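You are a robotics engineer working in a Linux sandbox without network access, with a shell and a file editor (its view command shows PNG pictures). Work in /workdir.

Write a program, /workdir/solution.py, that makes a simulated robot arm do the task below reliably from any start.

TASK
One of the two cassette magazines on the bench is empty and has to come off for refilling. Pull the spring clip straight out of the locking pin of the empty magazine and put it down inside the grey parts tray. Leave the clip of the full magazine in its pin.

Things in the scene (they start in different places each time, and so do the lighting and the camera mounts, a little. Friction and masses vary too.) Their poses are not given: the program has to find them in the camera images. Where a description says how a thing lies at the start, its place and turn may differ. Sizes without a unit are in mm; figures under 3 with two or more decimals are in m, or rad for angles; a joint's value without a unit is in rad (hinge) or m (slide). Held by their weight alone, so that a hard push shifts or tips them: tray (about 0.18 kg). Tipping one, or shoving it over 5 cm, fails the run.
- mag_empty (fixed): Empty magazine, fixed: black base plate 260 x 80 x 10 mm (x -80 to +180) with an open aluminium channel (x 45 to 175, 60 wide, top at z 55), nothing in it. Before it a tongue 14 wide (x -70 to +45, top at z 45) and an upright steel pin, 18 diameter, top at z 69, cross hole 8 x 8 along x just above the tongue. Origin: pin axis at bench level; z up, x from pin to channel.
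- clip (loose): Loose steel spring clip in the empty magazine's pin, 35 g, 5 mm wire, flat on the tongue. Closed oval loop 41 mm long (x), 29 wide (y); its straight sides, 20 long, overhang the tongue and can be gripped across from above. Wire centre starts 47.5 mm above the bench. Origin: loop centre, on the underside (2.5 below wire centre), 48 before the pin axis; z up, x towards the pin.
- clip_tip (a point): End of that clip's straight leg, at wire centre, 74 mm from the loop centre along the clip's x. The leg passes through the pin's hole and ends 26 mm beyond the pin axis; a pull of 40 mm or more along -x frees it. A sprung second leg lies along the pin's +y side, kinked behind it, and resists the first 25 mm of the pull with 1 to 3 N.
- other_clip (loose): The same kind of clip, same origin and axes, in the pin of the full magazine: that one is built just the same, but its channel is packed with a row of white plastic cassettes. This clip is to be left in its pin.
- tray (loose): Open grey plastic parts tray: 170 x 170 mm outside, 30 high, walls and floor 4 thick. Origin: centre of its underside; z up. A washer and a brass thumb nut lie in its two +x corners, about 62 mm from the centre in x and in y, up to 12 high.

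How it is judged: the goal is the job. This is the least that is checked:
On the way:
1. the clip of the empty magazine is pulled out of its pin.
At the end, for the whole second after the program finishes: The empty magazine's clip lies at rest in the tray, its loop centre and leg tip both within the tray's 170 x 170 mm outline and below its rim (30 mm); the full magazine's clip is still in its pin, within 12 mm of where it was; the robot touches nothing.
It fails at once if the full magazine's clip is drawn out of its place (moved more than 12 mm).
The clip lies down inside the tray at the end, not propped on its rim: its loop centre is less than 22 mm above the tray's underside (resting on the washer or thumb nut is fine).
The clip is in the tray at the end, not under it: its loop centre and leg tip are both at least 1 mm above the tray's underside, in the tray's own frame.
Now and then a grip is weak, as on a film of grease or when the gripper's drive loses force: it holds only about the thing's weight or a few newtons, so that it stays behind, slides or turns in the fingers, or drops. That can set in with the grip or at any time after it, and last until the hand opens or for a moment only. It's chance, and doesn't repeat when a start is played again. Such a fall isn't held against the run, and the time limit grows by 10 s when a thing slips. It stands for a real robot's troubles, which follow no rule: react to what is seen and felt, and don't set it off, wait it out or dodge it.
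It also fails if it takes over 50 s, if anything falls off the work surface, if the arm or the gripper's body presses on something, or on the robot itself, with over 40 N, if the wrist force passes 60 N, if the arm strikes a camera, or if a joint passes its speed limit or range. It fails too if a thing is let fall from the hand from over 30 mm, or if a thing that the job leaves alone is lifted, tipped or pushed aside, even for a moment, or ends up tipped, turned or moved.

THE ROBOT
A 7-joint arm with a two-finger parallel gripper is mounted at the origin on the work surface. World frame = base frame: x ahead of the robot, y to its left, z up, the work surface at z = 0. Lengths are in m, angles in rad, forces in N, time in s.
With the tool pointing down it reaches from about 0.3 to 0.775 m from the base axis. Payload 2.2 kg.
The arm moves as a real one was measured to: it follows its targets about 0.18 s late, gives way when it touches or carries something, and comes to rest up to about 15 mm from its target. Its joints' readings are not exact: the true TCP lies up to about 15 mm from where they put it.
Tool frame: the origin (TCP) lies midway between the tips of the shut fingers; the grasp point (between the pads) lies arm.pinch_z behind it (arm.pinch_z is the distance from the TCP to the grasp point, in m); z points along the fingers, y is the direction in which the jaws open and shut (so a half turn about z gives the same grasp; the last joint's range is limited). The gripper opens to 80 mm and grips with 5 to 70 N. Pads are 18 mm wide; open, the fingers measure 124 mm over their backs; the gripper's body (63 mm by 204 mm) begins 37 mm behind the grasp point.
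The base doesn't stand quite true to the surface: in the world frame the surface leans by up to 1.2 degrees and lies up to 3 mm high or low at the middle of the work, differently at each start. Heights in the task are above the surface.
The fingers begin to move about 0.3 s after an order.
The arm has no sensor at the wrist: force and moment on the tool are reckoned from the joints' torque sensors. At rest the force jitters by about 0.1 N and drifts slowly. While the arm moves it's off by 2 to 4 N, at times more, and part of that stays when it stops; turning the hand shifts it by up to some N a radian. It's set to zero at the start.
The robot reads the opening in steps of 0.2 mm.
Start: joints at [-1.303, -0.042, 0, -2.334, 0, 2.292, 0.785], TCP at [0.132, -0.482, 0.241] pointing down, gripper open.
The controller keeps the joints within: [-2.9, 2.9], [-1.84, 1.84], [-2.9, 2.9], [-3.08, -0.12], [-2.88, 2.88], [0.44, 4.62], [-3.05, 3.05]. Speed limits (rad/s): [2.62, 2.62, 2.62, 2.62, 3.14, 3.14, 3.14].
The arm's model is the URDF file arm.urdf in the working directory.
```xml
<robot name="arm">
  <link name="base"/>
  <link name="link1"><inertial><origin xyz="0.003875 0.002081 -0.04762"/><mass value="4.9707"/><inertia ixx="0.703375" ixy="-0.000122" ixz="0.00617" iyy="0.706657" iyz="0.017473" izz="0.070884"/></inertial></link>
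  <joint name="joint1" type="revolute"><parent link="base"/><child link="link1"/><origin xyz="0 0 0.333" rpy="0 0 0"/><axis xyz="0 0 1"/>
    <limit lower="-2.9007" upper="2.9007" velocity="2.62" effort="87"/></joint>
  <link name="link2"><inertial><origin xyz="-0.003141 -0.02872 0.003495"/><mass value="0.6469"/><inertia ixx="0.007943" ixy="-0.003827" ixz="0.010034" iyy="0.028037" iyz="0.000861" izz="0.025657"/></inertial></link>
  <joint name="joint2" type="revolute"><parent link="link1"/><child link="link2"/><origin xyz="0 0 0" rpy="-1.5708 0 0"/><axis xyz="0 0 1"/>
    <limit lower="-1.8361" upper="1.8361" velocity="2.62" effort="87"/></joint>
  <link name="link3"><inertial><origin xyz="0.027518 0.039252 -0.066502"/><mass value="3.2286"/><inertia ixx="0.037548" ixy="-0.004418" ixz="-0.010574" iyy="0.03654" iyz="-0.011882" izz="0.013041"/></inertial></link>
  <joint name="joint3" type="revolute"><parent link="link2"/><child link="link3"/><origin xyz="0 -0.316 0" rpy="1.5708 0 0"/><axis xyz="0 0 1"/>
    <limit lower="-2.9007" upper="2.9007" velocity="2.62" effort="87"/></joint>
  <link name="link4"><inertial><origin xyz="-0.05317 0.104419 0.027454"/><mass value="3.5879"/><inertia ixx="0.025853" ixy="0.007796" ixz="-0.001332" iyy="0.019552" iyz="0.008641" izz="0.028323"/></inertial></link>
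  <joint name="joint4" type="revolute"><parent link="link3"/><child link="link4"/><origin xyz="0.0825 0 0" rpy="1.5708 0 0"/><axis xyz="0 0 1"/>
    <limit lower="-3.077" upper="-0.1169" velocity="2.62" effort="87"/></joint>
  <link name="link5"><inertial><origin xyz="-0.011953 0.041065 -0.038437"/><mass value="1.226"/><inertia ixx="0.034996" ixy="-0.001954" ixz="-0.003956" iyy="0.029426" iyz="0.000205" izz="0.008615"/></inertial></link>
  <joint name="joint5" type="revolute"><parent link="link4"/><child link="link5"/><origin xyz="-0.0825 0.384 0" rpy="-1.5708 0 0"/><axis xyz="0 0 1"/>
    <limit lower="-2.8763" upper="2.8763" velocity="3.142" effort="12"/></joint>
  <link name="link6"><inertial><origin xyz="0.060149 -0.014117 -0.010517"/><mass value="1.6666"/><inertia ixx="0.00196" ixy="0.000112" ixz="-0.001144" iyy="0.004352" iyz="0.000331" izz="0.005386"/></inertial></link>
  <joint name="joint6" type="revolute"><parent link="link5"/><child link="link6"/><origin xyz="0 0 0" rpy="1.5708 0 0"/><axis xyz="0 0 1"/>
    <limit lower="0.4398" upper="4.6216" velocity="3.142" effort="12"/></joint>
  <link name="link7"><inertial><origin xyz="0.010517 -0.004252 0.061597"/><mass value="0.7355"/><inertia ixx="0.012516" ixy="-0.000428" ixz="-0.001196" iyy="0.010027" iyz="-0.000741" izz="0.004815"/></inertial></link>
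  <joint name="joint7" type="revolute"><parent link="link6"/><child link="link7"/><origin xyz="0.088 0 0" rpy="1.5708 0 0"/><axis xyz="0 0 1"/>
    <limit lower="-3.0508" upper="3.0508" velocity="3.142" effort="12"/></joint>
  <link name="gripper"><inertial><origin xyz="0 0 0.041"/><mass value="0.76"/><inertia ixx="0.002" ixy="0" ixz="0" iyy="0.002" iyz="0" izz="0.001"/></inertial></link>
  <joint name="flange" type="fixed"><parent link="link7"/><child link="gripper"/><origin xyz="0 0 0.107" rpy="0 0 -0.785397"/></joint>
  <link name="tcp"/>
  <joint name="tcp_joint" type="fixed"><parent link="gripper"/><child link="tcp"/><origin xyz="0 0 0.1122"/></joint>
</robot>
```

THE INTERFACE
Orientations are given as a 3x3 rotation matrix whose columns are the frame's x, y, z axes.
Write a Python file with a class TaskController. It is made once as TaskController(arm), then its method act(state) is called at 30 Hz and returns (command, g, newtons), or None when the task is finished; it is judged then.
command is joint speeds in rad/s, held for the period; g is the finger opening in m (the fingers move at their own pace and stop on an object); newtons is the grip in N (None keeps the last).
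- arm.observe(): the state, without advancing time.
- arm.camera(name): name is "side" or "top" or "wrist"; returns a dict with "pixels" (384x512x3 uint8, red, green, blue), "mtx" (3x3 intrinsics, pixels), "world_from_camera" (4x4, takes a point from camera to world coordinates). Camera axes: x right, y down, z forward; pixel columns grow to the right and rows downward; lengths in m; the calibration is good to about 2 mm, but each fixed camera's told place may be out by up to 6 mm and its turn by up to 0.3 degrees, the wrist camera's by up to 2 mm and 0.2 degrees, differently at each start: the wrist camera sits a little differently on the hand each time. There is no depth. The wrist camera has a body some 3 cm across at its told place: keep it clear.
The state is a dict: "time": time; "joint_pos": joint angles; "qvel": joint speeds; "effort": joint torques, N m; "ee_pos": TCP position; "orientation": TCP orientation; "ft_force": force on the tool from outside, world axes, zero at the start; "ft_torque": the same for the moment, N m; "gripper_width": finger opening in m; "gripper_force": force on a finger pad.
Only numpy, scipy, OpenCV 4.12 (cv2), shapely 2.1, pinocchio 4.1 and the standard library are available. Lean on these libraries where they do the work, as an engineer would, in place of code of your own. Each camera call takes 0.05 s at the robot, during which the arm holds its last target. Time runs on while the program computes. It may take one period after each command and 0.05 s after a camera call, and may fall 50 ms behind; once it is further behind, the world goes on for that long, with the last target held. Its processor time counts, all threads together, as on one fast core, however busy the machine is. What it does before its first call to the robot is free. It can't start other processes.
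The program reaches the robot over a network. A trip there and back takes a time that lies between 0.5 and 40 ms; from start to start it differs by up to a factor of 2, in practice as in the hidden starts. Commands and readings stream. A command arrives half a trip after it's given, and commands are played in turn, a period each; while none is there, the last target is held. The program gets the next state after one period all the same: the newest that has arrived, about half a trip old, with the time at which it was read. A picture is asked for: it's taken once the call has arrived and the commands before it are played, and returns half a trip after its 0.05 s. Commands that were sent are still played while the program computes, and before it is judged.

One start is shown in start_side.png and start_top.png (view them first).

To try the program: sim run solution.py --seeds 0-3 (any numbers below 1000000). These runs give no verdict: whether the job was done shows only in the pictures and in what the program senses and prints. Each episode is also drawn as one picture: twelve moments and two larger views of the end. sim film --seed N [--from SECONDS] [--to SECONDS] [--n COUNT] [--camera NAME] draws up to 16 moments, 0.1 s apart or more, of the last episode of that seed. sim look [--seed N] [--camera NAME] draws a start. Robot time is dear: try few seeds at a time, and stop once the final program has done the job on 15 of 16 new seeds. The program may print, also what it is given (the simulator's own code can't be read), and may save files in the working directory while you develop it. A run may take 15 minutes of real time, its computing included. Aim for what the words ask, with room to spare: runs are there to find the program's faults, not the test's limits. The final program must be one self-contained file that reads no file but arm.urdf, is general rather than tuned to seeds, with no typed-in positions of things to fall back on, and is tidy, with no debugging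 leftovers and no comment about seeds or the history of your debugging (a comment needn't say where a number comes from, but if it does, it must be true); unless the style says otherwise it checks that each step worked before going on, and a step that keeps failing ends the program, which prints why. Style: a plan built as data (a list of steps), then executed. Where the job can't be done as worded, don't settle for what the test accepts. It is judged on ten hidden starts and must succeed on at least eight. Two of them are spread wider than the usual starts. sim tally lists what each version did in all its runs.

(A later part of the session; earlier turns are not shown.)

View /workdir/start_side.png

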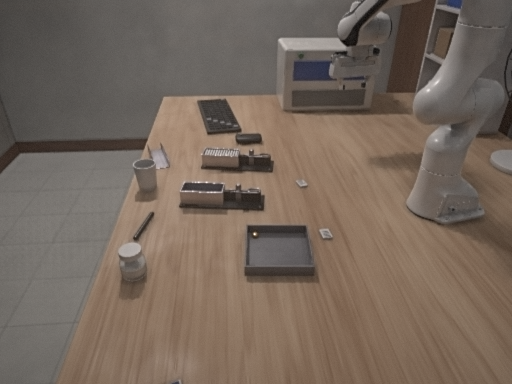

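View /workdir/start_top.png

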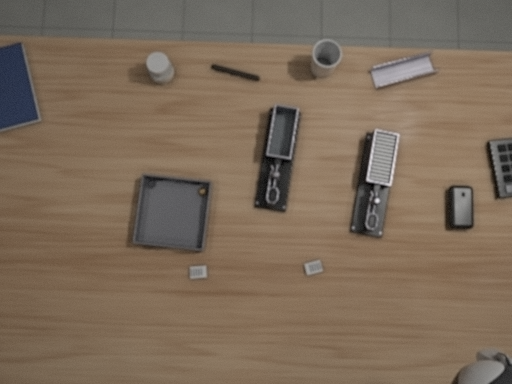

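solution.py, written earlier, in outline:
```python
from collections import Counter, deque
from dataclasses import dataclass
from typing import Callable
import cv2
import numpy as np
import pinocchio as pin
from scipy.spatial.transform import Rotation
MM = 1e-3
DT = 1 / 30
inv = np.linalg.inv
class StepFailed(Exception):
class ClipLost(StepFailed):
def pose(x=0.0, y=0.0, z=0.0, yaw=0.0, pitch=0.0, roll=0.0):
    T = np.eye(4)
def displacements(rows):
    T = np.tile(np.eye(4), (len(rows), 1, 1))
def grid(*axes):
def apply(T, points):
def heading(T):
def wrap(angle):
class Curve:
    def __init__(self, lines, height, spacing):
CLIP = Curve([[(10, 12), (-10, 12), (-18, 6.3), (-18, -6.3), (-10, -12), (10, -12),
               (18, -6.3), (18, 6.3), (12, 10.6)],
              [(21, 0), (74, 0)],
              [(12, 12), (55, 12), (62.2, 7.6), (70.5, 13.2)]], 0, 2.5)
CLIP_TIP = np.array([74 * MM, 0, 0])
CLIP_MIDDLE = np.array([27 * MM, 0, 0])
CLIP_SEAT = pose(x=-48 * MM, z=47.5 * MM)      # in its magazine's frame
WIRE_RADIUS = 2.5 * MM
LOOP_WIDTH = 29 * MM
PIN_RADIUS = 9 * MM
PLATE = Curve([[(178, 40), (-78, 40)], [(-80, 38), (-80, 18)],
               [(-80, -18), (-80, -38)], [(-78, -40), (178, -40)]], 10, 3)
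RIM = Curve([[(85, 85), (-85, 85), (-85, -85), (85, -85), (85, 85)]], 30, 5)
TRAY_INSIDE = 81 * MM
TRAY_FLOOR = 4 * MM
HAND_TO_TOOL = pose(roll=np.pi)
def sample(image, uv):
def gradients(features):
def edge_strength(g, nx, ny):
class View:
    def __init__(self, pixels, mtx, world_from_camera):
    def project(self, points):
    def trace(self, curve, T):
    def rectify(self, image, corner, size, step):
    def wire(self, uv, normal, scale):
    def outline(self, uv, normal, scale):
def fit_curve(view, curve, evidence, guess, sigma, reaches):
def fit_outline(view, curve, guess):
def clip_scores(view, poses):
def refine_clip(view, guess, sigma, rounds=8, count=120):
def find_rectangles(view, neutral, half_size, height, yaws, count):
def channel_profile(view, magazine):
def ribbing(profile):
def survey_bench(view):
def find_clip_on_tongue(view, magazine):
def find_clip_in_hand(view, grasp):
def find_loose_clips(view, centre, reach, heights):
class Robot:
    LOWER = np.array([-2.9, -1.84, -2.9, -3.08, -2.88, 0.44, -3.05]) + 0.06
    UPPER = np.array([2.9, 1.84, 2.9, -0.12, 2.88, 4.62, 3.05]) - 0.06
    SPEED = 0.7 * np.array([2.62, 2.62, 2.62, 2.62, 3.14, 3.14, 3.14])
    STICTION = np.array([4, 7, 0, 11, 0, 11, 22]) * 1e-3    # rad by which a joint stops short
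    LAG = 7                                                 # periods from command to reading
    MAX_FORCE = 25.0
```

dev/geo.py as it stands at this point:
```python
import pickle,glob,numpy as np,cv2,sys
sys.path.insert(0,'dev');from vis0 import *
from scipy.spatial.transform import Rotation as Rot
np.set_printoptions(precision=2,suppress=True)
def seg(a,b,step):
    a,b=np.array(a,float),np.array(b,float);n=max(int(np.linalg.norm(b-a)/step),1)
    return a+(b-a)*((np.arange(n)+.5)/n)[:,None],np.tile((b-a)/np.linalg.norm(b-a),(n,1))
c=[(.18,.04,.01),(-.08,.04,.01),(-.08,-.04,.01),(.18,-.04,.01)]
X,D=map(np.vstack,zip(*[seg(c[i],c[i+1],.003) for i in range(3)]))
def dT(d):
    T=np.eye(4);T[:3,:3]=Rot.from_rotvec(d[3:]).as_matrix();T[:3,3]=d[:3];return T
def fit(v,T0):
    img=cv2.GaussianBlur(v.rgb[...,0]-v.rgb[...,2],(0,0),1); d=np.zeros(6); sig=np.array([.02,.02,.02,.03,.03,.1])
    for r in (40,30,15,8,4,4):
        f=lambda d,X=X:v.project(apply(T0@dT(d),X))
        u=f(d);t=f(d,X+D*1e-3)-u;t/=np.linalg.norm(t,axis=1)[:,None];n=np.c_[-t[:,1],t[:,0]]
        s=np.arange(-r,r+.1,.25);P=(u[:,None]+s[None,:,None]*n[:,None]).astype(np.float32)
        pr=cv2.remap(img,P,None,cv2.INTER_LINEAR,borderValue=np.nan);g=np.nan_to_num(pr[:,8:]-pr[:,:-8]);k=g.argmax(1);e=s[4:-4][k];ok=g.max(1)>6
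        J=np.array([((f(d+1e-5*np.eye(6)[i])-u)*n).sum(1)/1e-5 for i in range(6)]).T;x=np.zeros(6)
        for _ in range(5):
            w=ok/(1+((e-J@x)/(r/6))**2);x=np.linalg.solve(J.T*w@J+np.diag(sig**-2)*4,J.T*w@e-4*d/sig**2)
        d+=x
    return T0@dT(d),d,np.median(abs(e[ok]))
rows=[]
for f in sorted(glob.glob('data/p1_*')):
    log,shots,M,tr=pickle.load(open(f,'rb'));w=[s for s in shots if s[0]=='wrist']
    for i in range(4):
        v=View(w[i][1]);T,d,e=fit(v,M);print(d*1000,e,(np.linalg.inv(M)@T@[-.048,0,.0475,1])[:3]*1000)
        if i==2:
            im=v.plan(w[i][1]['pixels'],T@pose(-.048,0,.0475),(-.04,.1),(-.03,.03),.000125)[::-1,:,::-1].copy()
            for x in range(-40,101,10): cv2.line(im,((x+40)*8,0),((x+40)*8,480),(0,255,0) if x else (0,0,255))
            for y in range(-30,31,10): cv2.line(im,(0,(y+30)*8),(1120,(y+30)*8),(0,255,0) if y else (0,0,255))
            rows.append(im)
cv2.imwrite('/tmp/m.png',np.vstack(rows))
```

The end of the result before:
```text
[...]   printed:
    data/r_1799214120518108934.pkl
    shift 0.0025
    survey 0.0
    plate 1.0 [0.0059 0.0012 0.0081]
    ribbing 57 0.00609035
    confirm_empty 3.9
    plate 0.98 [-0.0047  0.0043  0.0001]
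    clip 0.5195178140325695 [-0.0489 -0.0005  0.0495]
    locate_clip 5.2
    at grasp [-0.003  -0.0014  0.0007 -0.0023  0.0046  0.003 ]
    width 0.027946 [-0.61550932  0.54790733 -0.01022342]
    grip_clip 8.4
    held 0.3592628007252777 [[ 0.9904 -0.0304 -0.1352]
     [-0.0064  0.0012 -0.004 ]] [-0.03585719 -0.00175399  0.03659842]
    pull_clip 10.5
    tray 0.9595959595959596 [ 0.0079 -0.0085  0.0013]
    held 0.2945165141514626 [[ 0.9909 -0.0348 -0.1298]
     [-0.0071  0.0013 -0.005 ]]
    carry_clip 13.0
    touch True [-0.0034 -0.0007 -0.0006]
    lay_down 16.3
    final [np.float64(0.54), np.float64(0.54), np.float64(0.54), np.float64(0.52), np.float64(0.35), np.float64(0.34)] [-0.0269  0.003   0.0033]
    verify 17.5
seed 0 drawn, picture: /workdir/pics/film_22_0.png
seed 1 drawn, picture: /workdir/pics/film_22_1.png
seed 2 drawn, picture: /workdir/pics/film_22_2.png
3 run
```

```bash
cd /workdir; cat > dev/show.py <<'E'
import sys,glob,pickle;sys.path.insert(0,'.')
from solution import *
def load(f): return pickle.load(open(f,'rb'))
def mkview(s):
    n,r,st,j=s;T=np.array(r['world_from_camera']);T[:3,3]+=j['shift']*-st['orientation'][:,1];return View(r['pixels'],r['mtx'],T)
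def hand(s):
    T=np.eye(4);T[:3,:3]=s[2]['orientation'];T[:3,3]=s[2]['ee_pos'];return T@HAND_TO_TOOL
def draw(s,v=None,*Ts):
    im=s[1]['pixels'][...,::-1].copy()
    for T,c in zip(Ts,[(0,255,0),(0,0,255),(255,0,0)]):
        for u in v.trace(CLIP,T)[0]: cv2.circle(im,(int(u[0]*16),int(u[1]*16)),12,c,-1,cv2.LINE_AA,4)
    cv2.putText(im,f"{s[2]['time']:.1f}",(5,20),0,.6,(255,255,255),2);return im
def sheet(ims,n=4):
    ims=list(ims);ims+=[ims[0]*0]*(-len(ims)%n);cv2.imwrite('/tmp/m.png',np.vstack([np.hstack(ims[i:i+n]) for i in range(0,len(ims),n)]))
E
python3 - <<'E'
import sys;sys.path.insert(0,'dev')
from show import *
ims=[]
for f in ['1799214120536382797','1799214120342407938','1799214120518108934']:
    log,shots=load(f'data/r_{f}.pkl')
    for i in (4,5,6):
        v=mkview(shots[i]);g=hand(shots[i])@pose(z=.0088);T,s=find_clip_in_hand(v,g);ims.append(draw(shots[i],v,T,g))
    ims.append(draw(shots[7]))
sheet(ims)
E
```

View /tmp/m.png

View /workdir/pics/film_22_0.png

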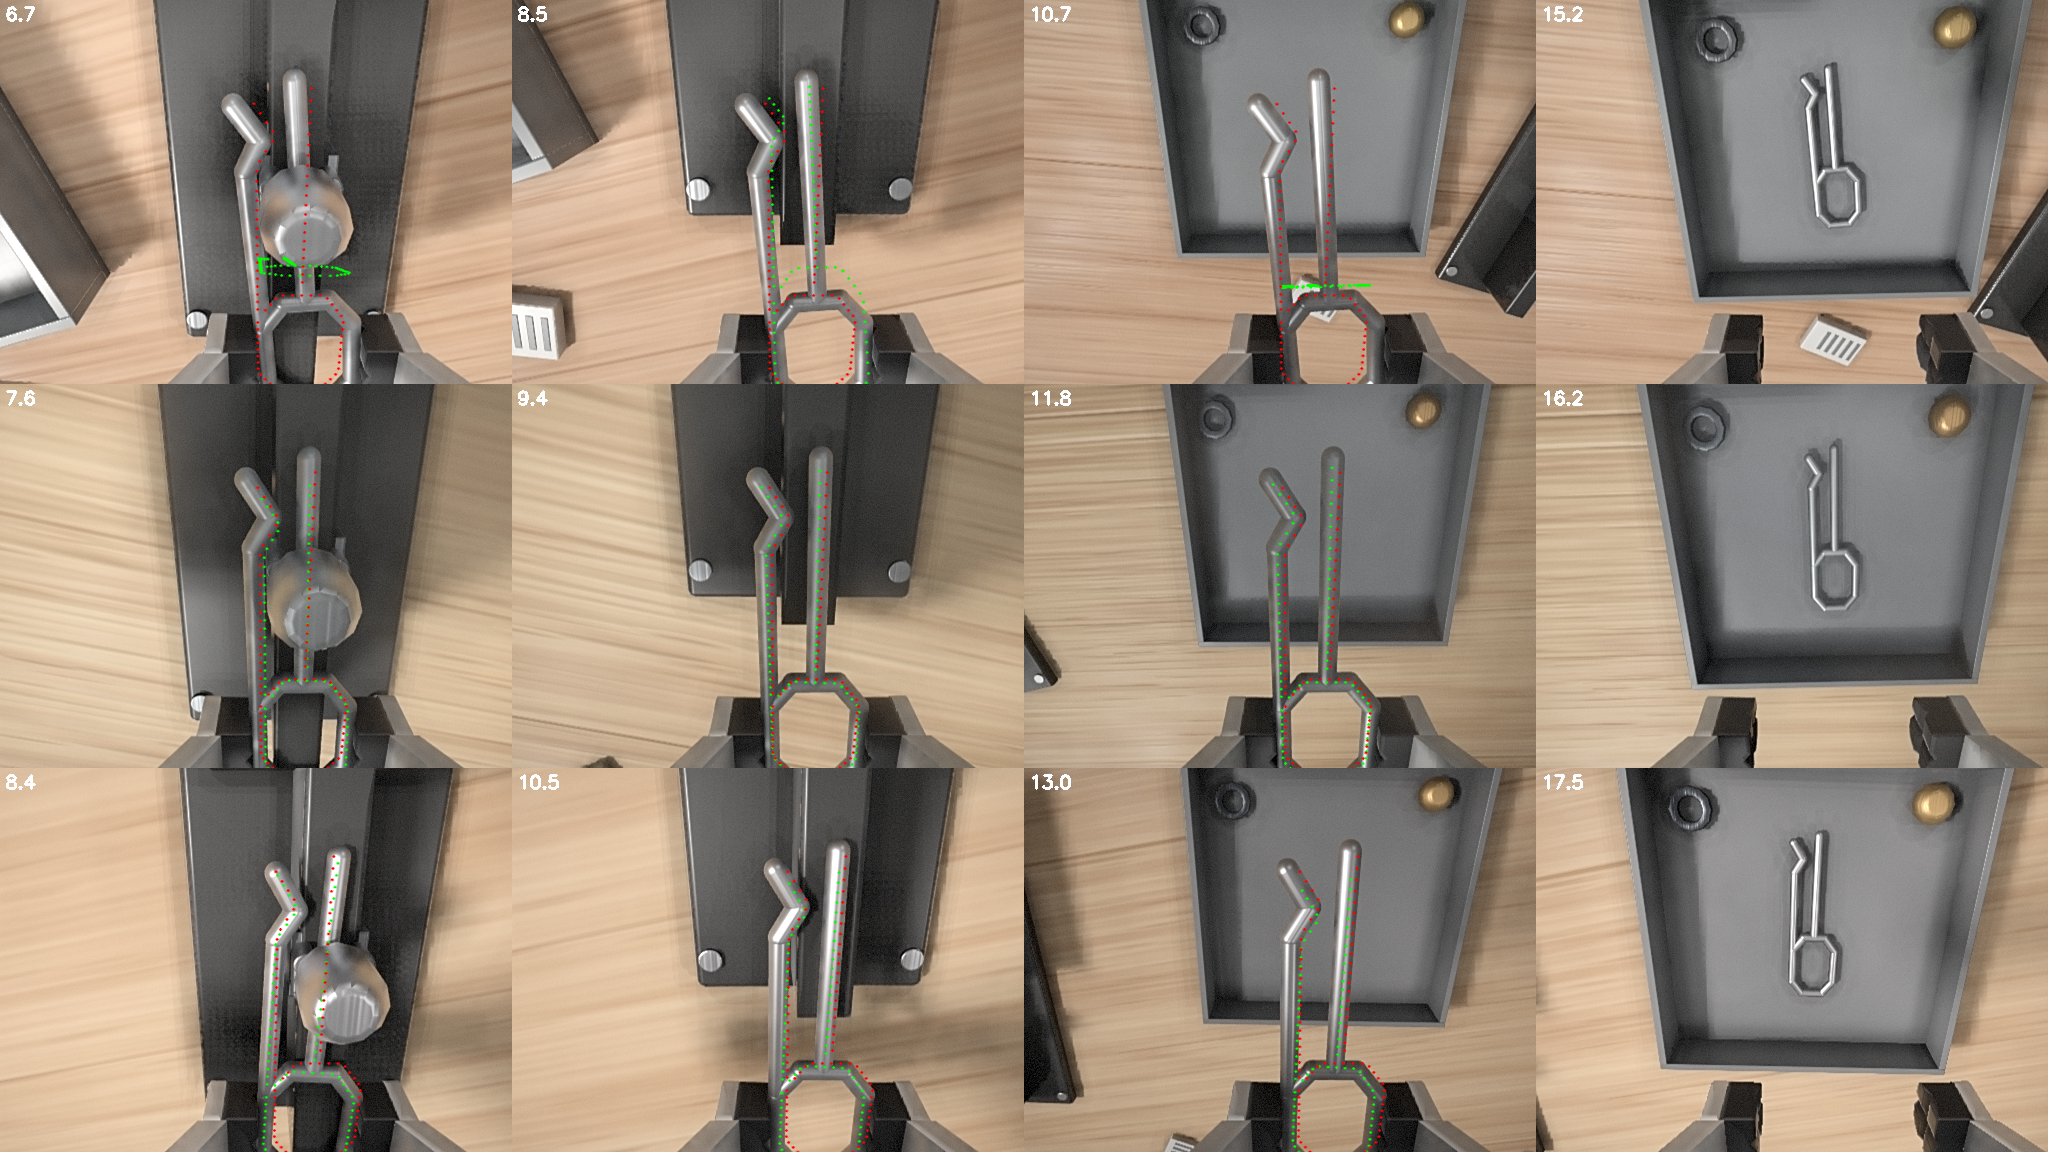

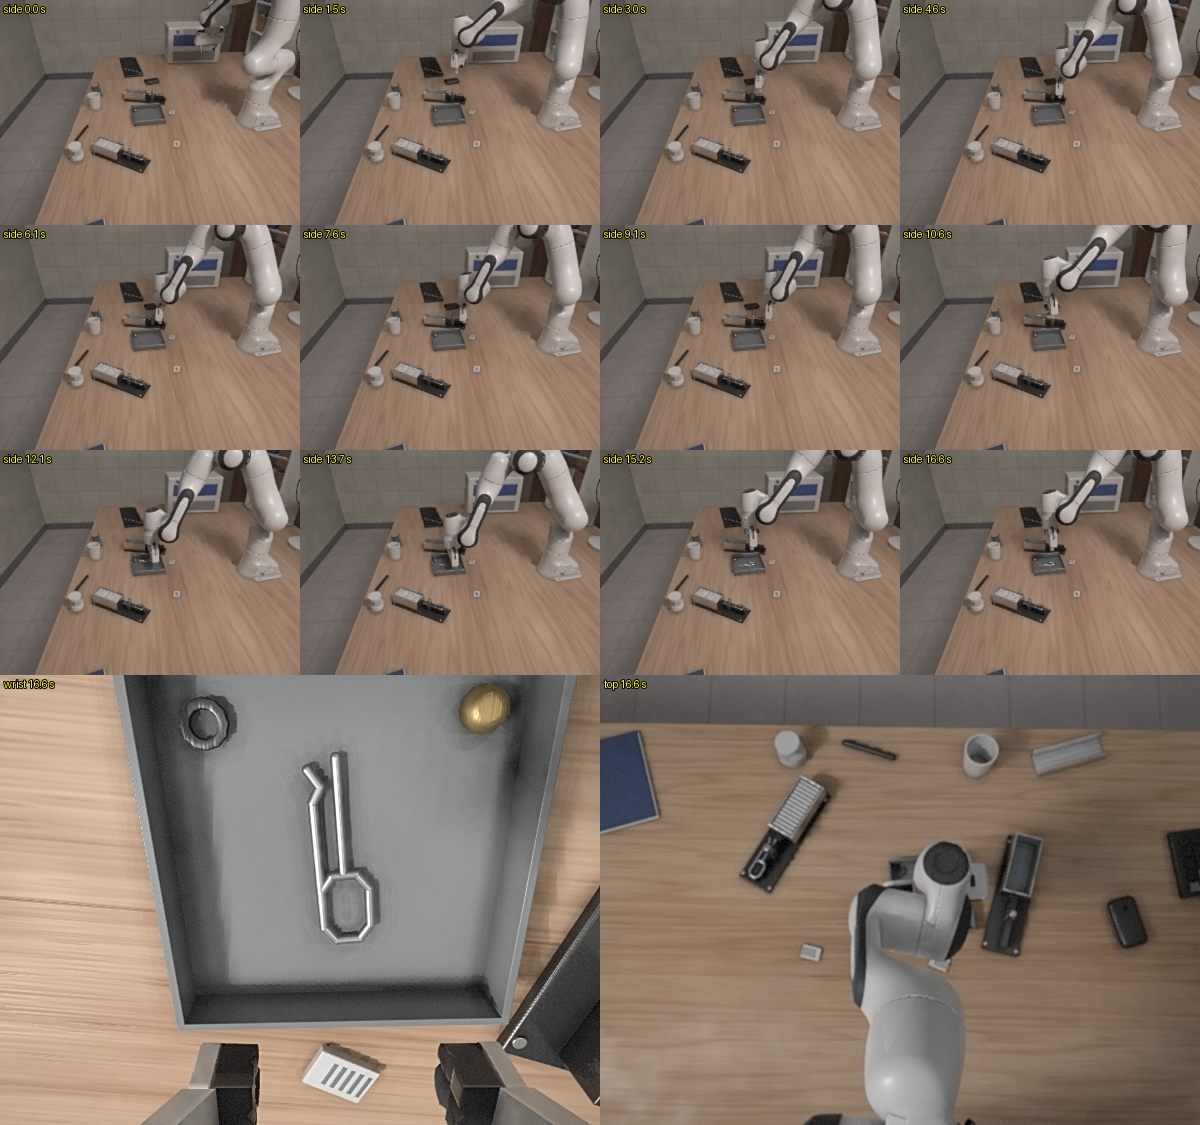

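```bash
cd /workdir; cat > dev/trk.py <<'E'
import sys;sys.path.insert(0,'dev')
from show import *
np.set_printoptions(precision=1,suppress=True,linewidth=200)
f,a,b,k=sys.argv[1],float(sys.argv[2]),float(sys.argv[3]),int(sys.argv[4])
log,shots=load(f)
for i in range(7,len(log),k):
    st,q,T,o=log[i]
    if a<st['time']<b:
        Td=log[i-7][2];R=T[:3,:3].T
        print(round(st['time'],2),T[:3,3]*1000,R@(st['ee_pos']-Td[:3,3])*1000,(st['joint_pos']-log[i-7][1])*1000,R@st['ft_force'],round(st['gripper_width']*1000,1),round(st['gripper_force'],1))
E
python3 dev/trk.py data/r_1799214120342407938.pkl 4.2 15.2 4;  python3 dev/trk.py data/r_1799214120536382797.pkl 3.5 8.7 4
```

```text
4.22 [580.2  45.5  93.4] [-0.1 -1.3 -8.3] [-2.1 20.  -0.4  7.4  3.   6.4 -3.1] [ 1.5  4.  -1.2] 48.0 0.0
4.35 [580.1  45.6  92.9] [ 1.1 -1.5 -2.2] [-2.1  6.9 -0.4  3.3  2.9  6.4 -3.7] [ 1.   5.1 -0.4] 48.0 0.0
4.56 [579.4  47.8  81.6] [-1.9 -0.9 -2.5] [-1.9  1.7 -0.4 -5.5  2.9  6.4 -3.8] [ 1.6  4.3 -0.9] 48.0 0.0
4.69 [578.7  50.   70.3] [-4.3  0.  -2.2] [ -1.1  -2.7  -0.4 -10.5   4.3   1.5  -4.5] [1.6 3.8 0.1] 48.0 0.0
4.83 [578.7  50.1  68.2] [-5.7  1.9  6.1] [  1.5 -23.8  -0.4 -17.8  13.  -14.6  -7.4] [2.4 4.3 1.2] 48.0 0.0
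4.96 [578.8  50.1  62.3] [-5.5  4.7  7. ] [  6.3 -26.4  -0.4 -19.8  16.5 -14.4  -6.2] [ 1.9  3.5 -0.2] 48.0 0.0
5.09 [578.9  50.   54.2] [-4.2  5.5  4.1] [  8.1 -19.6  -0.4 -20.9  11.9   1.6  -2.1] [1.7 3.9 0.8] 48.0 0.0
5.22 [579.   50.   47.4] [-0.5  4.8  6.5] [  8.3 -20.5  -0.4 -18.3   7.2  11.5   0.7] [2.4 5.2 1.1] 48.0 0.0
5.36 [579.1  49.9  44.8] [3.2 4.  8.4] [  8.2 -18.5  -0.6  -9.3   3.7   9.6   2.5] [1.9 4.3 0.9] 48.0 0.0
5.49 [579.1  49.9  44.8] [4.1 2.6 5.8] [ 6.2 -9.4 -0.8 -0.5  1.3  5.4  2.6] [1.8 4.2 0.3] 48.0 0.0
5.62 [579.1  49.9  44.8] [3.4 0.5 0.2] [ 2.9  4.6 -1.   7.3 -0.4  4.   2.6] [0.8 4.5 0.2] 48.0 0.0
5.76 [579.1  49.9  44.8] [ 2.7 -1.  -3.3] [ 0.1 12.8 -1.  11.  -1.2  4.   2.6] [1.7 4.  0.7] 48.0 0.0
5.89 [579.1  49.9  44.8] [ 2.4 -1.6 -3.9] [-1.  13.9 -1.  11.3 -1.2  4.   2.6] [1.4 4.  0.7] 48.0 0.0
6.03 [579.1  49.9  44.8] [ 2.4 -1.6 -3.9] [-1.  13.9 -1.  11.3 -1.2  4.   2.6] [1.3 4.1 0.6] 48.0 0.0
6.16 [579.1  49.9  44.8] [ 2.4 -1.6 -3.9] [-1.  13.9 -1.  11.3 -1.2  4.   2.6] [1.3 4.  0.5] 48.0 0.0
6.29 [579.1  49.9  44.8] [ 2.4 -1.6 -3.9] [-1.  13.9 -1.  11.3 -1.2  4.   2.6] [1.1 4.3 0.5] 48.0 0.0
6.42 [579.1  49.9  44.8] [ 2.4 -1.6 -3.9] [-1.  13.9 -1.  11.3 -1.2  4.   2.6] [1.2 4.3 0.5] 48.0 0.0
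6.56 [579.1  49.9  44.8] [ 2.6 -1.6 -3.5] [-1.  13.2 -1.  11.3 -1.2  4.   2.6] [1.7 4.4 0.2] 48.0 0.0
6.69 [579.1  49.9  44.8] [ 3.2 -1.7 -2.3] [-1.  11.2 -1.  11.3 -1.2  4.   2.6] [1.7 4.5 0.7] 48.0 0.0
6.83 [579.1  49.9  44.8] [ 3.9 -1.8 -0.9] [-1.   8.8 -1.  11.3 -1.2  4.   2.6] [2.  4.7 0.3] 48.0 0.0
6.96 [579.1  49.9  44.8] [ 4.4 -1.9  0.1] [-1.   7.1 -1.  11.3 -1.2  4.   2.6] [2.6 4.7 0.2] 48.0 0.0
7.09 [579.1  49.9  44.8] [ 4.3 -1.9  0.3] [-1.   6.4 -1.  10.7 -1.2  4.   2.6] [2.7 4.2 0.3] 48.0 0.0
7.22 [579.1  49.9  44.8] [ 2.6 -1.5 -0.9] [-0.7  6.3 -1.   7.2 -1.2  4.   2.6] [2.2 3.8 0.3] 48.0 0.0
7.36 [579.1  49.9  44.8] [ 0.6 -0.7 -2.2] [ 0.   6.3 -1.   3.3 -1.2  4.   2.6] [1.5 3.8 0.7] 41.1 0.0
7.49 [579.1  49.9  44.8] [-0.1 -0.1 -2.7] [ 0.9  6.3 -1.   1.9 -1.2  3.9  2.6] [1.3 4.1 0.9] 28.3 23.5
7.62 [579.   49.9  44.7] [-0.2  0.2 -2.7] [ 1.3  6.2 -1.   1.8 -1.2  3.   2.6] [1.7 4.1 0.7] 27.8 40.0
7.83 [577.5  49.6  44.7] [-0.5  0.3 -2.7] [ 1.4  5.9 -1.   1.8 -1.2  1.5  2.6] [2.  3.9 1.1] 27.8 40.0
7.97 [574.2  48.8  44.7] [-1.7  0.5 -2.8] [ 1.5  4.3 -1.  -0.9 -1.2  0.2  2.6] [3.8 2.8 3.6] 27.8 39.9
8.1 [569.3  47.6  44.6] [-4.6  1.2 -2.4] [ 2.  -1.  -1.  -8.1 -1.  -3.4  3. ] [2.9 4.3 1.3] 27.8 40.0
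8.23 [563.3  46.1  44.5] [-5.8  2.  -1.8] [  3.1  -3.9  -1.   -9.4  -0.8 -10.4   3.8] [3.2 4.5 0.1] 27.8 39.9
8.37 [556.4  44.5  44.4] [-5.2  2.  -1. ] [  3.9  -3.6  -1.4  -4.   -0.4 -20.1   4.2] [2.3 3.1 0.5] 27.8 39.9
8.5 [549.4  42.8  44.3] [-4.1  1.5 -0.6] [  3.2  -1.9  -1.4   2.   -0.  -26.4  -3.2] [2.3 4.1 0.2] 27.8 39.9
8.63 [542.7  41.2  44.2] [-2.4  0.7 -0.7] [  2.2   0.5  -1.4   4.2   0.5 -21.  -14.8] [1.9 4.9 0.3] 27.8 40.0
8.77 [536.9  39.8  44.2] [-1.   0.1 -1. ] [  1.5   2.4  -1.4   4.    1.  -11.1 -19.1] [ 2.8  4.9 -0.4] 27.8 40.0
8.9 [532.4  38.7  44.1] [-0.2 -0.1 -1. ] [  1.3   2.7  -1.4   2.2   1.6  -2.4 -17.7] [1.7 4.3 0.4] 27.8 40.0
9.03 [529.5  38.   44.1] [-0.1 -0.1 -0.6] [  1.2   1.2  -1.4  -0.6   2.    2.6 -16.5] [ 2.2  4.2 -0.9] 27.8 40.0
9.17 [528.5  37.7  44. ] [-0.6 -0.2  0.1] [  1.   -1.6  -1.4  -3.5   2.4   4.1 -15.5] [2.1 3.2 0.1] 27.8 40.0
9.3 [528.5  37.7  44. ] [-1.2 -0.2  0.8] [  0.7  -4.5  -1.4  -6.    2.6   3.5 -14.9] [ 2.2  4.9 -0.3] 27.8 40.0
9.43 [528.5  37.7  45.2] [-1.7 -0.3  1.3] [  0.5  -6.7  -1.4  -7.9   2.6   2.9 -14.8] [ 2.1  4.5 -0.3] 27.8 40.0
9.65 [528.2  37.6  70.9] [-1.7 -0.3  1.4] [  0.5  -7.   -1.4  -8.    2.6   2.9 -14.8] [ 2.4  4.4 -0.1] 27.8 40.0
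9.78 [527.6  37.4 116.3] [-2.3 -0.2 -1. ] [  0.4  -1.3  -1.4  -6.4   2.1   3.8 -13.8] [ 0.7  4.2 -1.7] 27.8 40.0
9.92 [527.   37.2 154.8] [ -1.4  -0.3 -14.3] [ 0.1 35.5 -1.4  8.7 -1.4 16.3 -7.2] [ 1.5  4.4 -2.9] 27.8 40.0
10.05 [527.2  36.6 165. ] [  1.8  -1.1 -18.8] [-0.1 50.5 -1.4 15.8 -5.1 24.1  1.2] [ 3.3  4.  -0.9] 27.8 40.0
10.18 [533.8  24.8 165.2] [ 6.1 -2.2 -5.3] [-0.2 23.  -1.4 13.3 -7.  19.6  6.5] [3.4 4.3 1.8] 27.8 40.0
10.32 [548.4  -1.5 165.6] [ 4.7 -1.2 10. ] [  1.5 -13.8  -1.4   8.2  -7.4  -6.2   8.9] [1.9 5.4 1.7] 27.8 40.0
10.45 [569.1 -38.7 166.1] [-3.4  4.   7.6] [  9.3 -27.8  -1.4 -18.4  -8.8  -0.   14.4] [1.6 6.7 0.8] 27.8 40.0
10.58 [593.3 -82.2 166.8] [-10.1   5.7   4.3] [ 11.  -37.1  -1.4 -43.4 -11.1  13.8  14.1] [ 1.   6.4 -1. ] 27.8 40.0
10.72 [ 617.8 -126.4  167.4] [-12.5   4.2   3.9] [  8.  -42.7  -1.7 -54.7 -13.8  20.6  10.2] [1.2 4.5 0.2] 27.8 40.0
10.85 [ 639.7 -165.6  168. ] [-13.7   2.2   4.4] [  4.7 -46.5  -2.3 -61.7 -16.4  24.3   6.3] [ 1.   5.1 -0.1] 27.8 40.0
10.98 [ 656.  -195.   168.5] [-14.7   0.5   3.9] [  2.1 -48.3  -2.8 -68.2 -18.5  28.1   3.4] [1.3 4.1 0.1] 27.8 40.0
11.12 [ 664.7 -210.7  168.7] [-15.   -0.9   2. ] [ -0.1 -46.5  -2.8 -72.2 -20.1  31.7   1.5] [ 1.5  3.5 -0.9] 27.8 40.0
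11.25 [ 665.8 -212.7  168.7] [-13.9  -2.   -0.9] [ -1.5 -39.3  -2.8 -69.3 -20.4  33.6   1.2] [ 1.5  2.8 -1. ] 27.8 40.0
11.38 [ 665.8 -212.7  168.7] [-10.7  -3.1  -4.1] [ -2.3 -25.2  -2.8 -54.6 -19.2  31.8   0.7] [2.4 3.8 0.1] 27.8 40.0
11.52 [ 665.8 -212.7  168.7] [-5.6 -3.6 -5.6] [ -2.4  -6.7  -2.  -27.  -14.8  20.9   0.7] [ 1.7  3.4 -0.4] 27.8 40.0
11.65 [ 665.8 -212.7  168.7] [-2.1 -1.7 -4.3] [-0.9  2.2 -0.9 -7.6 -7.4  7.2  0.7] [ 1.5  3.2 -0.6] 27.8 40.0
11.78 [ 665.8 -212.7  168.7] [-1.6  0.7 -4. ] [ 1.2  5.4 -0.6  0.2 -1.1 -4.   0.7] [ 0.9  3.2 -1.4] 27.8 40.0
11.99 [ 665.7 -212.8  166.2] [-1.2  2.  -4. ] [ 2.4  6.5 -0.6  2.7  2.9 -7.3  0.7] [ 1.2  2.5 -1. ] 27.8 40.0
12.12 [ 665.2 -213.5  155.2] [-0.9  2.  -3.6] [ 2.4  6.5 -0.6  3.6  3.2 -7.3  0.7] [ 1.3  2.3 -0.6] 27.8 40.0
12.26 [ 664.3 -214.6  136.9] [-1.4  2.5 -2.4] [  2.7   5.6  -0.6   6.5   3.9 -15.9   1.3] [0.9 3.1 0.8] 27.8 40.0
12.39 [ 663.3 -216.1  113.6] [-0.7  3.2 -1.5] [  3.7   7.4  -0.6  12.8   6.1 -23.1   2.2] [1.2 3.1 0.6] 27.8 40.0
12.53 [ 662.1 -217.6   88.3] [-0.1  4.4 -2.5] [  5.    8.9  -0.6  12.2   9.6 -19.5   1.8] [1.2 4.3 1.3] 27.8 40.0
12.66 [ 661.  -219.1   64.2] [-1.2  5.2 -5.3] [  5.    9.8  -0.7   6.   14.1 -12.9  -0.1] [0.6 4.4 0.7] 27.8 40.0
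12.79 [ 660.1 -220.3   44.4] [-1.8  4.9 -6.7] [ 4.4 10.2 -1.1  1.9 18.5 -5.6 -3. ] [ 0.9  3.5 -1. ] 27.8 40.0
12.93 [ 659.5 -221.1   31.4] [-0.6  3.7 -4.2] [ 3.9  5.2 -1.5 -2.6 18.8  4.5 -4.1] [ 1.5  3.8 -0.5] 27.8 40.0
13.06 [ 659.3 -221.4   26.9] [-1.1  3.5 -1.7] [ 3.7 -2.  -1.5 -9.4 17.9  7.4 -4.2] [ 1.4  4.1 -0.3] 27.8 40.0
13.19 [ 659.3 -221.4   26.9] [-2.1  3.4 -1.4] [  3.6  -4.9  -1.6 -13.9  14.6   8.7  -3.8] [ 0.1  3.5 -0.4] 27.8 40.0
13.32 [ 659.3 -221.4   26.9] [-1.8  2.3 -1.9] [  3.   -2.3  -1.6 -10.5   9.    7.9  -3.7] [ 1.5  4.6 -0.1] 27.8 40.0
13.46 [ 659.3 -221.4   26.9] [ 0.2  0.7 -0.1] [ 2.1 -1.8 -1.6 -5.1  4.4  7.9 -3.7] [1.6 4.7 0.7] 27.8 40.0
13.59 [ 659.3 -221.4   26.4] [ 1.8 -0.6  1.6] [ 1.3 -1.8 -1.6 -0.8  1.8  7.9 -3.7] [ 1.6  4.  -0.1] 27.8 40.0
13.72 [ 659.3 -221.4   24.3] [ 2.2 -1.1  2.1] [ 0.9 -1.8 -1.6  0.3  0.8  7.9 -3.7] [ 1.3  4.6 -0.5] 27.8 40.0
13.86 [ 659.3 -221.5   20.8] [ 1.8 -1.1  2.1] [ 0.8 -2.3 -1.6 -0.4  0.7  6.9 -3.7] [ 1.4  4.8 -0.6] 27.8 40.0
13.99 [ 659.3 -221.6   16.3] [ 0.6 -0.7  1.7] [ 0.9 -3.4 -1.6 -2.3  0.9  3.8 -3.8] [ 1.8  4.1 -0.2] 27.8 40.0
14.12 [ 659.3 -221.7   11.3] [-0.8 -0.1  1. ] [ 1.  -3.9 -1.6 -3.9  1.  -1.  -3.9] [1.1 4.3 0.2] 27.8 40.0
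14.26 [ 659.3 -221.8    6.3] [-2.   0.3  0.4] [ 1.2 -3.3 -1.6 -3.5  1.2 -6.7 -4. ] [1.5 4.2 0.3] 27.8 40.0
14.39 [ 659.3 -221.9    2. ] [-2.1  0.4  1.1] [  1.4  -4.   -1.7  -1.6   1.1 -12.5  -4.1] [1.7 3.6 1.8] 27.8 40.3
14.53 [ 657.8 -221.5   10.9] [-1.2 -0.   5.7] [  1.4 -11.7  -1.7  -2.1   1.3 -18.   -4.2] [-2.9  5.   7.1] 27.8 44.6
14.66 [ 657.8 -221.5   10.9] [-1.  -0.1  9.9] [  1.5 -20.3  -1.7  -5.6   1.5 -22.7  -4.3] [-1.3  4.8  4. ] 27.8 42.5
14.79 [ 657.8 -221.5   10.9] [ 0.5 -0.2  0.1] [-0.   1.1 -0.   2.  -0.   0.  -0. ] [-0.5  5.7  3.9] 28.1 25.1
14.93 [ 657.8 -221.5   10.9] [1.1 1.4 0.1] [ 1.8  1.   0.6  2.   0.   0.  -0. ] [-0.1  6.5  4.2] 37.8 2.0
15.06 [ 658.  -221.5   12. ] [1.6 3.1 0.2] [ 4.2  1.   0.7  2.  -0.   0.  -0. ] [0.1 5.7 4. ] 47.1 2.1
15.19 [ 660.8 -221.1   36.9] [1.6 3.2 0.3] [ 4.4  0.9  0.7  2.  -0.   0.  -0. ] [0.9 4.8 2.2] 47.9 1.1
3.51 [ 463.4 -257.3   91.9] [ 1.5 -2.3 -0.7] [-3.2  4.7 -0.   3.6 -3.1  6.2 -1. ] [-5.2 -1.5 -0.1] 48.0 0.0
3.71 [ 464.3 -255.    78.9] [ 0.9 -1.8  0.3] [-2.7  0.6 -0.   0.2 -3.1  6.3 -1.1] [-4.9 -2.  -1. ] 48.0 0.0
3.84 [ 465.  -253.3   69.2] [-1.5  0.2  1. ] [-0.3 -5.4 -0.  -5.7 -3.7  0.5 -1.1] [-4.5 -3.1 -0.1] 48.0 0.0
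3.98 [ 465.1 -253.3   66.6] [-3.   2.9  9. ] [  3.9 -29.3  -0.  -14.4  -7.3 -17.6   0.4] [-4.6 -2.  -0.1] 48.0 0.0
4.11 [ 465.2 -253.4   59.8] [-3.5  4.7  5.7] [  7.1 -22.7  -0.  -16.   -8.8 -10.6   1.1] [-4.1 -1.6 -0.3] 48.0 0.0
4.24 [ 465.4 -253.5   51.7] [-2.5  4.5  2.7] [  7.1 -14.4  -0.  -17.1  -9.    7.1   1.2] [-3.9 -2.4 -0.1] 48.0 0.0
4.38 [ 465.5 -253.5   45.7] [1.1 3.5 4.5] [  7.  -13.8  -0.  -12.2  -8.2  12.4   1.5] [-4.7 -2.3 -0.9] 48.0 0.0
4.51 [ 465.6 -253.5   44.2] [3.1 2.7 4.9] [  6.4 -11.1  -0.   -5.1  -4.6   7.9   1.7] [-4.  -2.6  0.2] 48.0 0.0
4.64 [ 465.6 -253.5   44.2] [3.1 1.5 2.4] [ 4.3 -2.9 -0.   1.8 -1.7  3.5  1.9] [-4.7 -2.7 -0.5] 48.0 0.0
4.78 [ 465.6 -253.5   44.2] [ 2.5  0.  -1.5] [ 1.4  7.8 -0.   7.7 -0.3  2.6  1.9] [-4.2 -2.5 -0.6] 48.0 0.0
4.91 [ 465.6 -253.5   44.2] [ 2.1 -1.1 -2.8] [-0.9 11.3 -0.   9.4  0.2  2.6  1.9] [-4.4 -2.2 -0.8] 48.0 0.0
5.04 [ 465.6 -253.5   44.2] [ 2.  -1.4 -2.8] [-1.6 11.3 -0.   9.4  0.3  2.6  1.9] [-4.6 -2.2 -0.8] 48.0 0.0
5.17 [ 465.6 -253.5   44.2] [ 2.  -1.4 -2.8] [-1.6 11.3 -0.   9.4  0.3  2.6  1.9] [-4.7 -2.2 -0.7] 48.0 0.0
5.31 [ 465.6 -253.5   44.2] [ 2.  -1.4 -2.8] [-1.6 11.3 -0.   9.4  0.3  2.6  1.9] [-4.5 -2.2 -0.7] 48.0 0.0
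5.44 [ 465.6 -253.5   44.2] [ 2.  -1.4 -2.8] [-1.6 11.3 -0.   9.4  0.3  2.6  1.9] [-4.7 -2.3 -0.5] 48.0 0.0
5.58 [ 465.6 -253.5   44.2] [ 2.  -1.4 -2.8] [-1.6 11.3 -0.   9.4  0.3  2.6  1.9] [-4.5 -2.2 -0.7] 48.0 0.0
5.71 [ 465.6 -253.5   44.2] [ 2.  -1.4 -2.8] [-1.6 11.3 -0.   9.4  0.3  2.6  1.9] [-4.5 -2.2 -0.6] 48.0 0.0
5.84 [ 465.6 -253.5   44.2] [ 2.  -1.4 -2.8] [-1.6 11.2 -0.   9.4  0.3  2.6  1.5] [-4.4 -2.2 -0.7] 48.0 0.0
5.97 [ 465.6 -253.5   44.2] [ 2.2 -1.5 -2.4] [-1.6 10.4 -0.   9.4  0.3  2.6  0.5] [-4.4 -2.4 -0.5] 48.0 0.0
6.11 [ 465.6 -253.5   44.2] [ 2.7 -1.6 -1.5] [-1.6  8.8 -0.   9.4  0.3  2.6 -0.4] [-4.6 -1.7 -1.3] 48.0 0.0
6.24 [ 465.6 -253.5   44.2] [ 3.2 -1.8 -0.6] [-1.6  7.  -0.   9.4  0.3  2.6 -1.1] [-4.2 -2.  -1.5] 48.0 0.0
6.38 [ 465.6 -253.5   44.2] [ 3.3 -1.8 -0.1] [-1.6  5.9 -0.   9.   0.3  2.6 -1.4] [-3.7 -1.6 -1.3] 47.6 0.0
6.51 [ 465.6 -253.5   44.2] [ 2.1 -1.5 -0.7] [-1.6  5.4 -0.   6.3  0.3  2.6 -1.5] [-4.1 -1.9 -0.6] 37.2 0.1
6.64 [ 465.6 -253.5   44.2] [ 0.7 -1.1 -1.2] [-1.5  4.8 -0.   3.4  0.3  2.6 -1.6] [-4.  -1.6 -0.5] 28.3 39.3
6.84 [ 465.  -253.4   44.2] [ 0.2 -0.9 -1.3] [-1.4  4.1 -0.   2.   0.3  2.6 -1.6] [-4.2 -1.5 -0.3] 28.3 39.3
6.97 [ 462.6 -252.8   44.1] [-0.2 -0.7 -1.3] [-1.4  3.6 -0.   1.   0.3  2.6 -1.6] [-3.8 -1.7  1.1] 28.3 39.3
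7.11 [ 458.5 -251.9   44. ] [-2.9  0.3 -1.3] [-0.9 -1.  -0.  -6.2  0.2  0.9 -1. ] [-4.1 -1.8  0.9] 28.3 39.3
7.24 [ 452.9 -250.6   43.9] [-5.3  0.8 -1. ] [  0.4  -5.1  -1.5 -10.9  -0.   -4.1   0.7] [-2.4 -2.8 -1.2] 28.3 39.2
7.38 [ 446.4 -249.    43.8] [-5.6  0.5 -0.9] [  0.3  -5.1  -2.   -8.1  -0.4 -11.8   3.4] [-2.7 -3.2 -0.5] 28.3 39.2
7.51 [ 439.4 -247.4   43.6] [-4.6  0.4 -0.6] [  0.5  -3.6  -2.   -2.6  -0.9 -19.    6.1] [-2.6 -2.7 -0.6] 28.3 39.2
7.64 [ 432.4 -245.8   43.4] [-2.9  0.2 -0.5] [  0.9  -1.5  -2.    0.9  -1.  -17.3   5.3] [-2.6 -2.  -0.9] 28.3 39.3
7.78 [ 426.1 -244.3   43.3] [-1.3  0.2 -0.7] [  1.9   0.9  -2.    2.2   0.1 -10.5   2.8] [-3.  -1.  -0.9] 28.3 39.3
7.91 [ 420.8 -243.1   43.2] [-0.3  1.1 -0.7] [ 4.3  1.6 -2.   1.5  1.5 -4.3 -0.3] [-2.7 -1.6 -0.4] 28.3 39.3
8.04 [ 417.1 -242.2   43.1] [-0.1  1.8 -0.7] [ 5.9  1.  -2.  -0.4  2.4 -0.4 -1.6] [-3.2 -1.4 -0.3] 28.3 39.3
8.18 [ 415.2 -241.8   43.1] [-0.5  1.7 -0.5] [ 5.5 -0.2 -2.  -2.5  2.6  1.7 -2.2] [-3.7 -1.9 -0.6] 28.3 39.3
8.31 [ 414.9 -241.7   43. ] [-1.   1.  -0.1] [ 3.9 -1.8 -2.  -4.   2.4  1.9 -2.5] [-4.6 -2.4  0.2] 28.3 39.3
8.44 [ 414.9 -241.7   43. ] [-1.4  0.4  0.3] [ 2.4 -3.3 -2.  -4.9  2.2  1.3 -2.6] [-4.5 -2.6 -0. ] 28.3 39.3
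```

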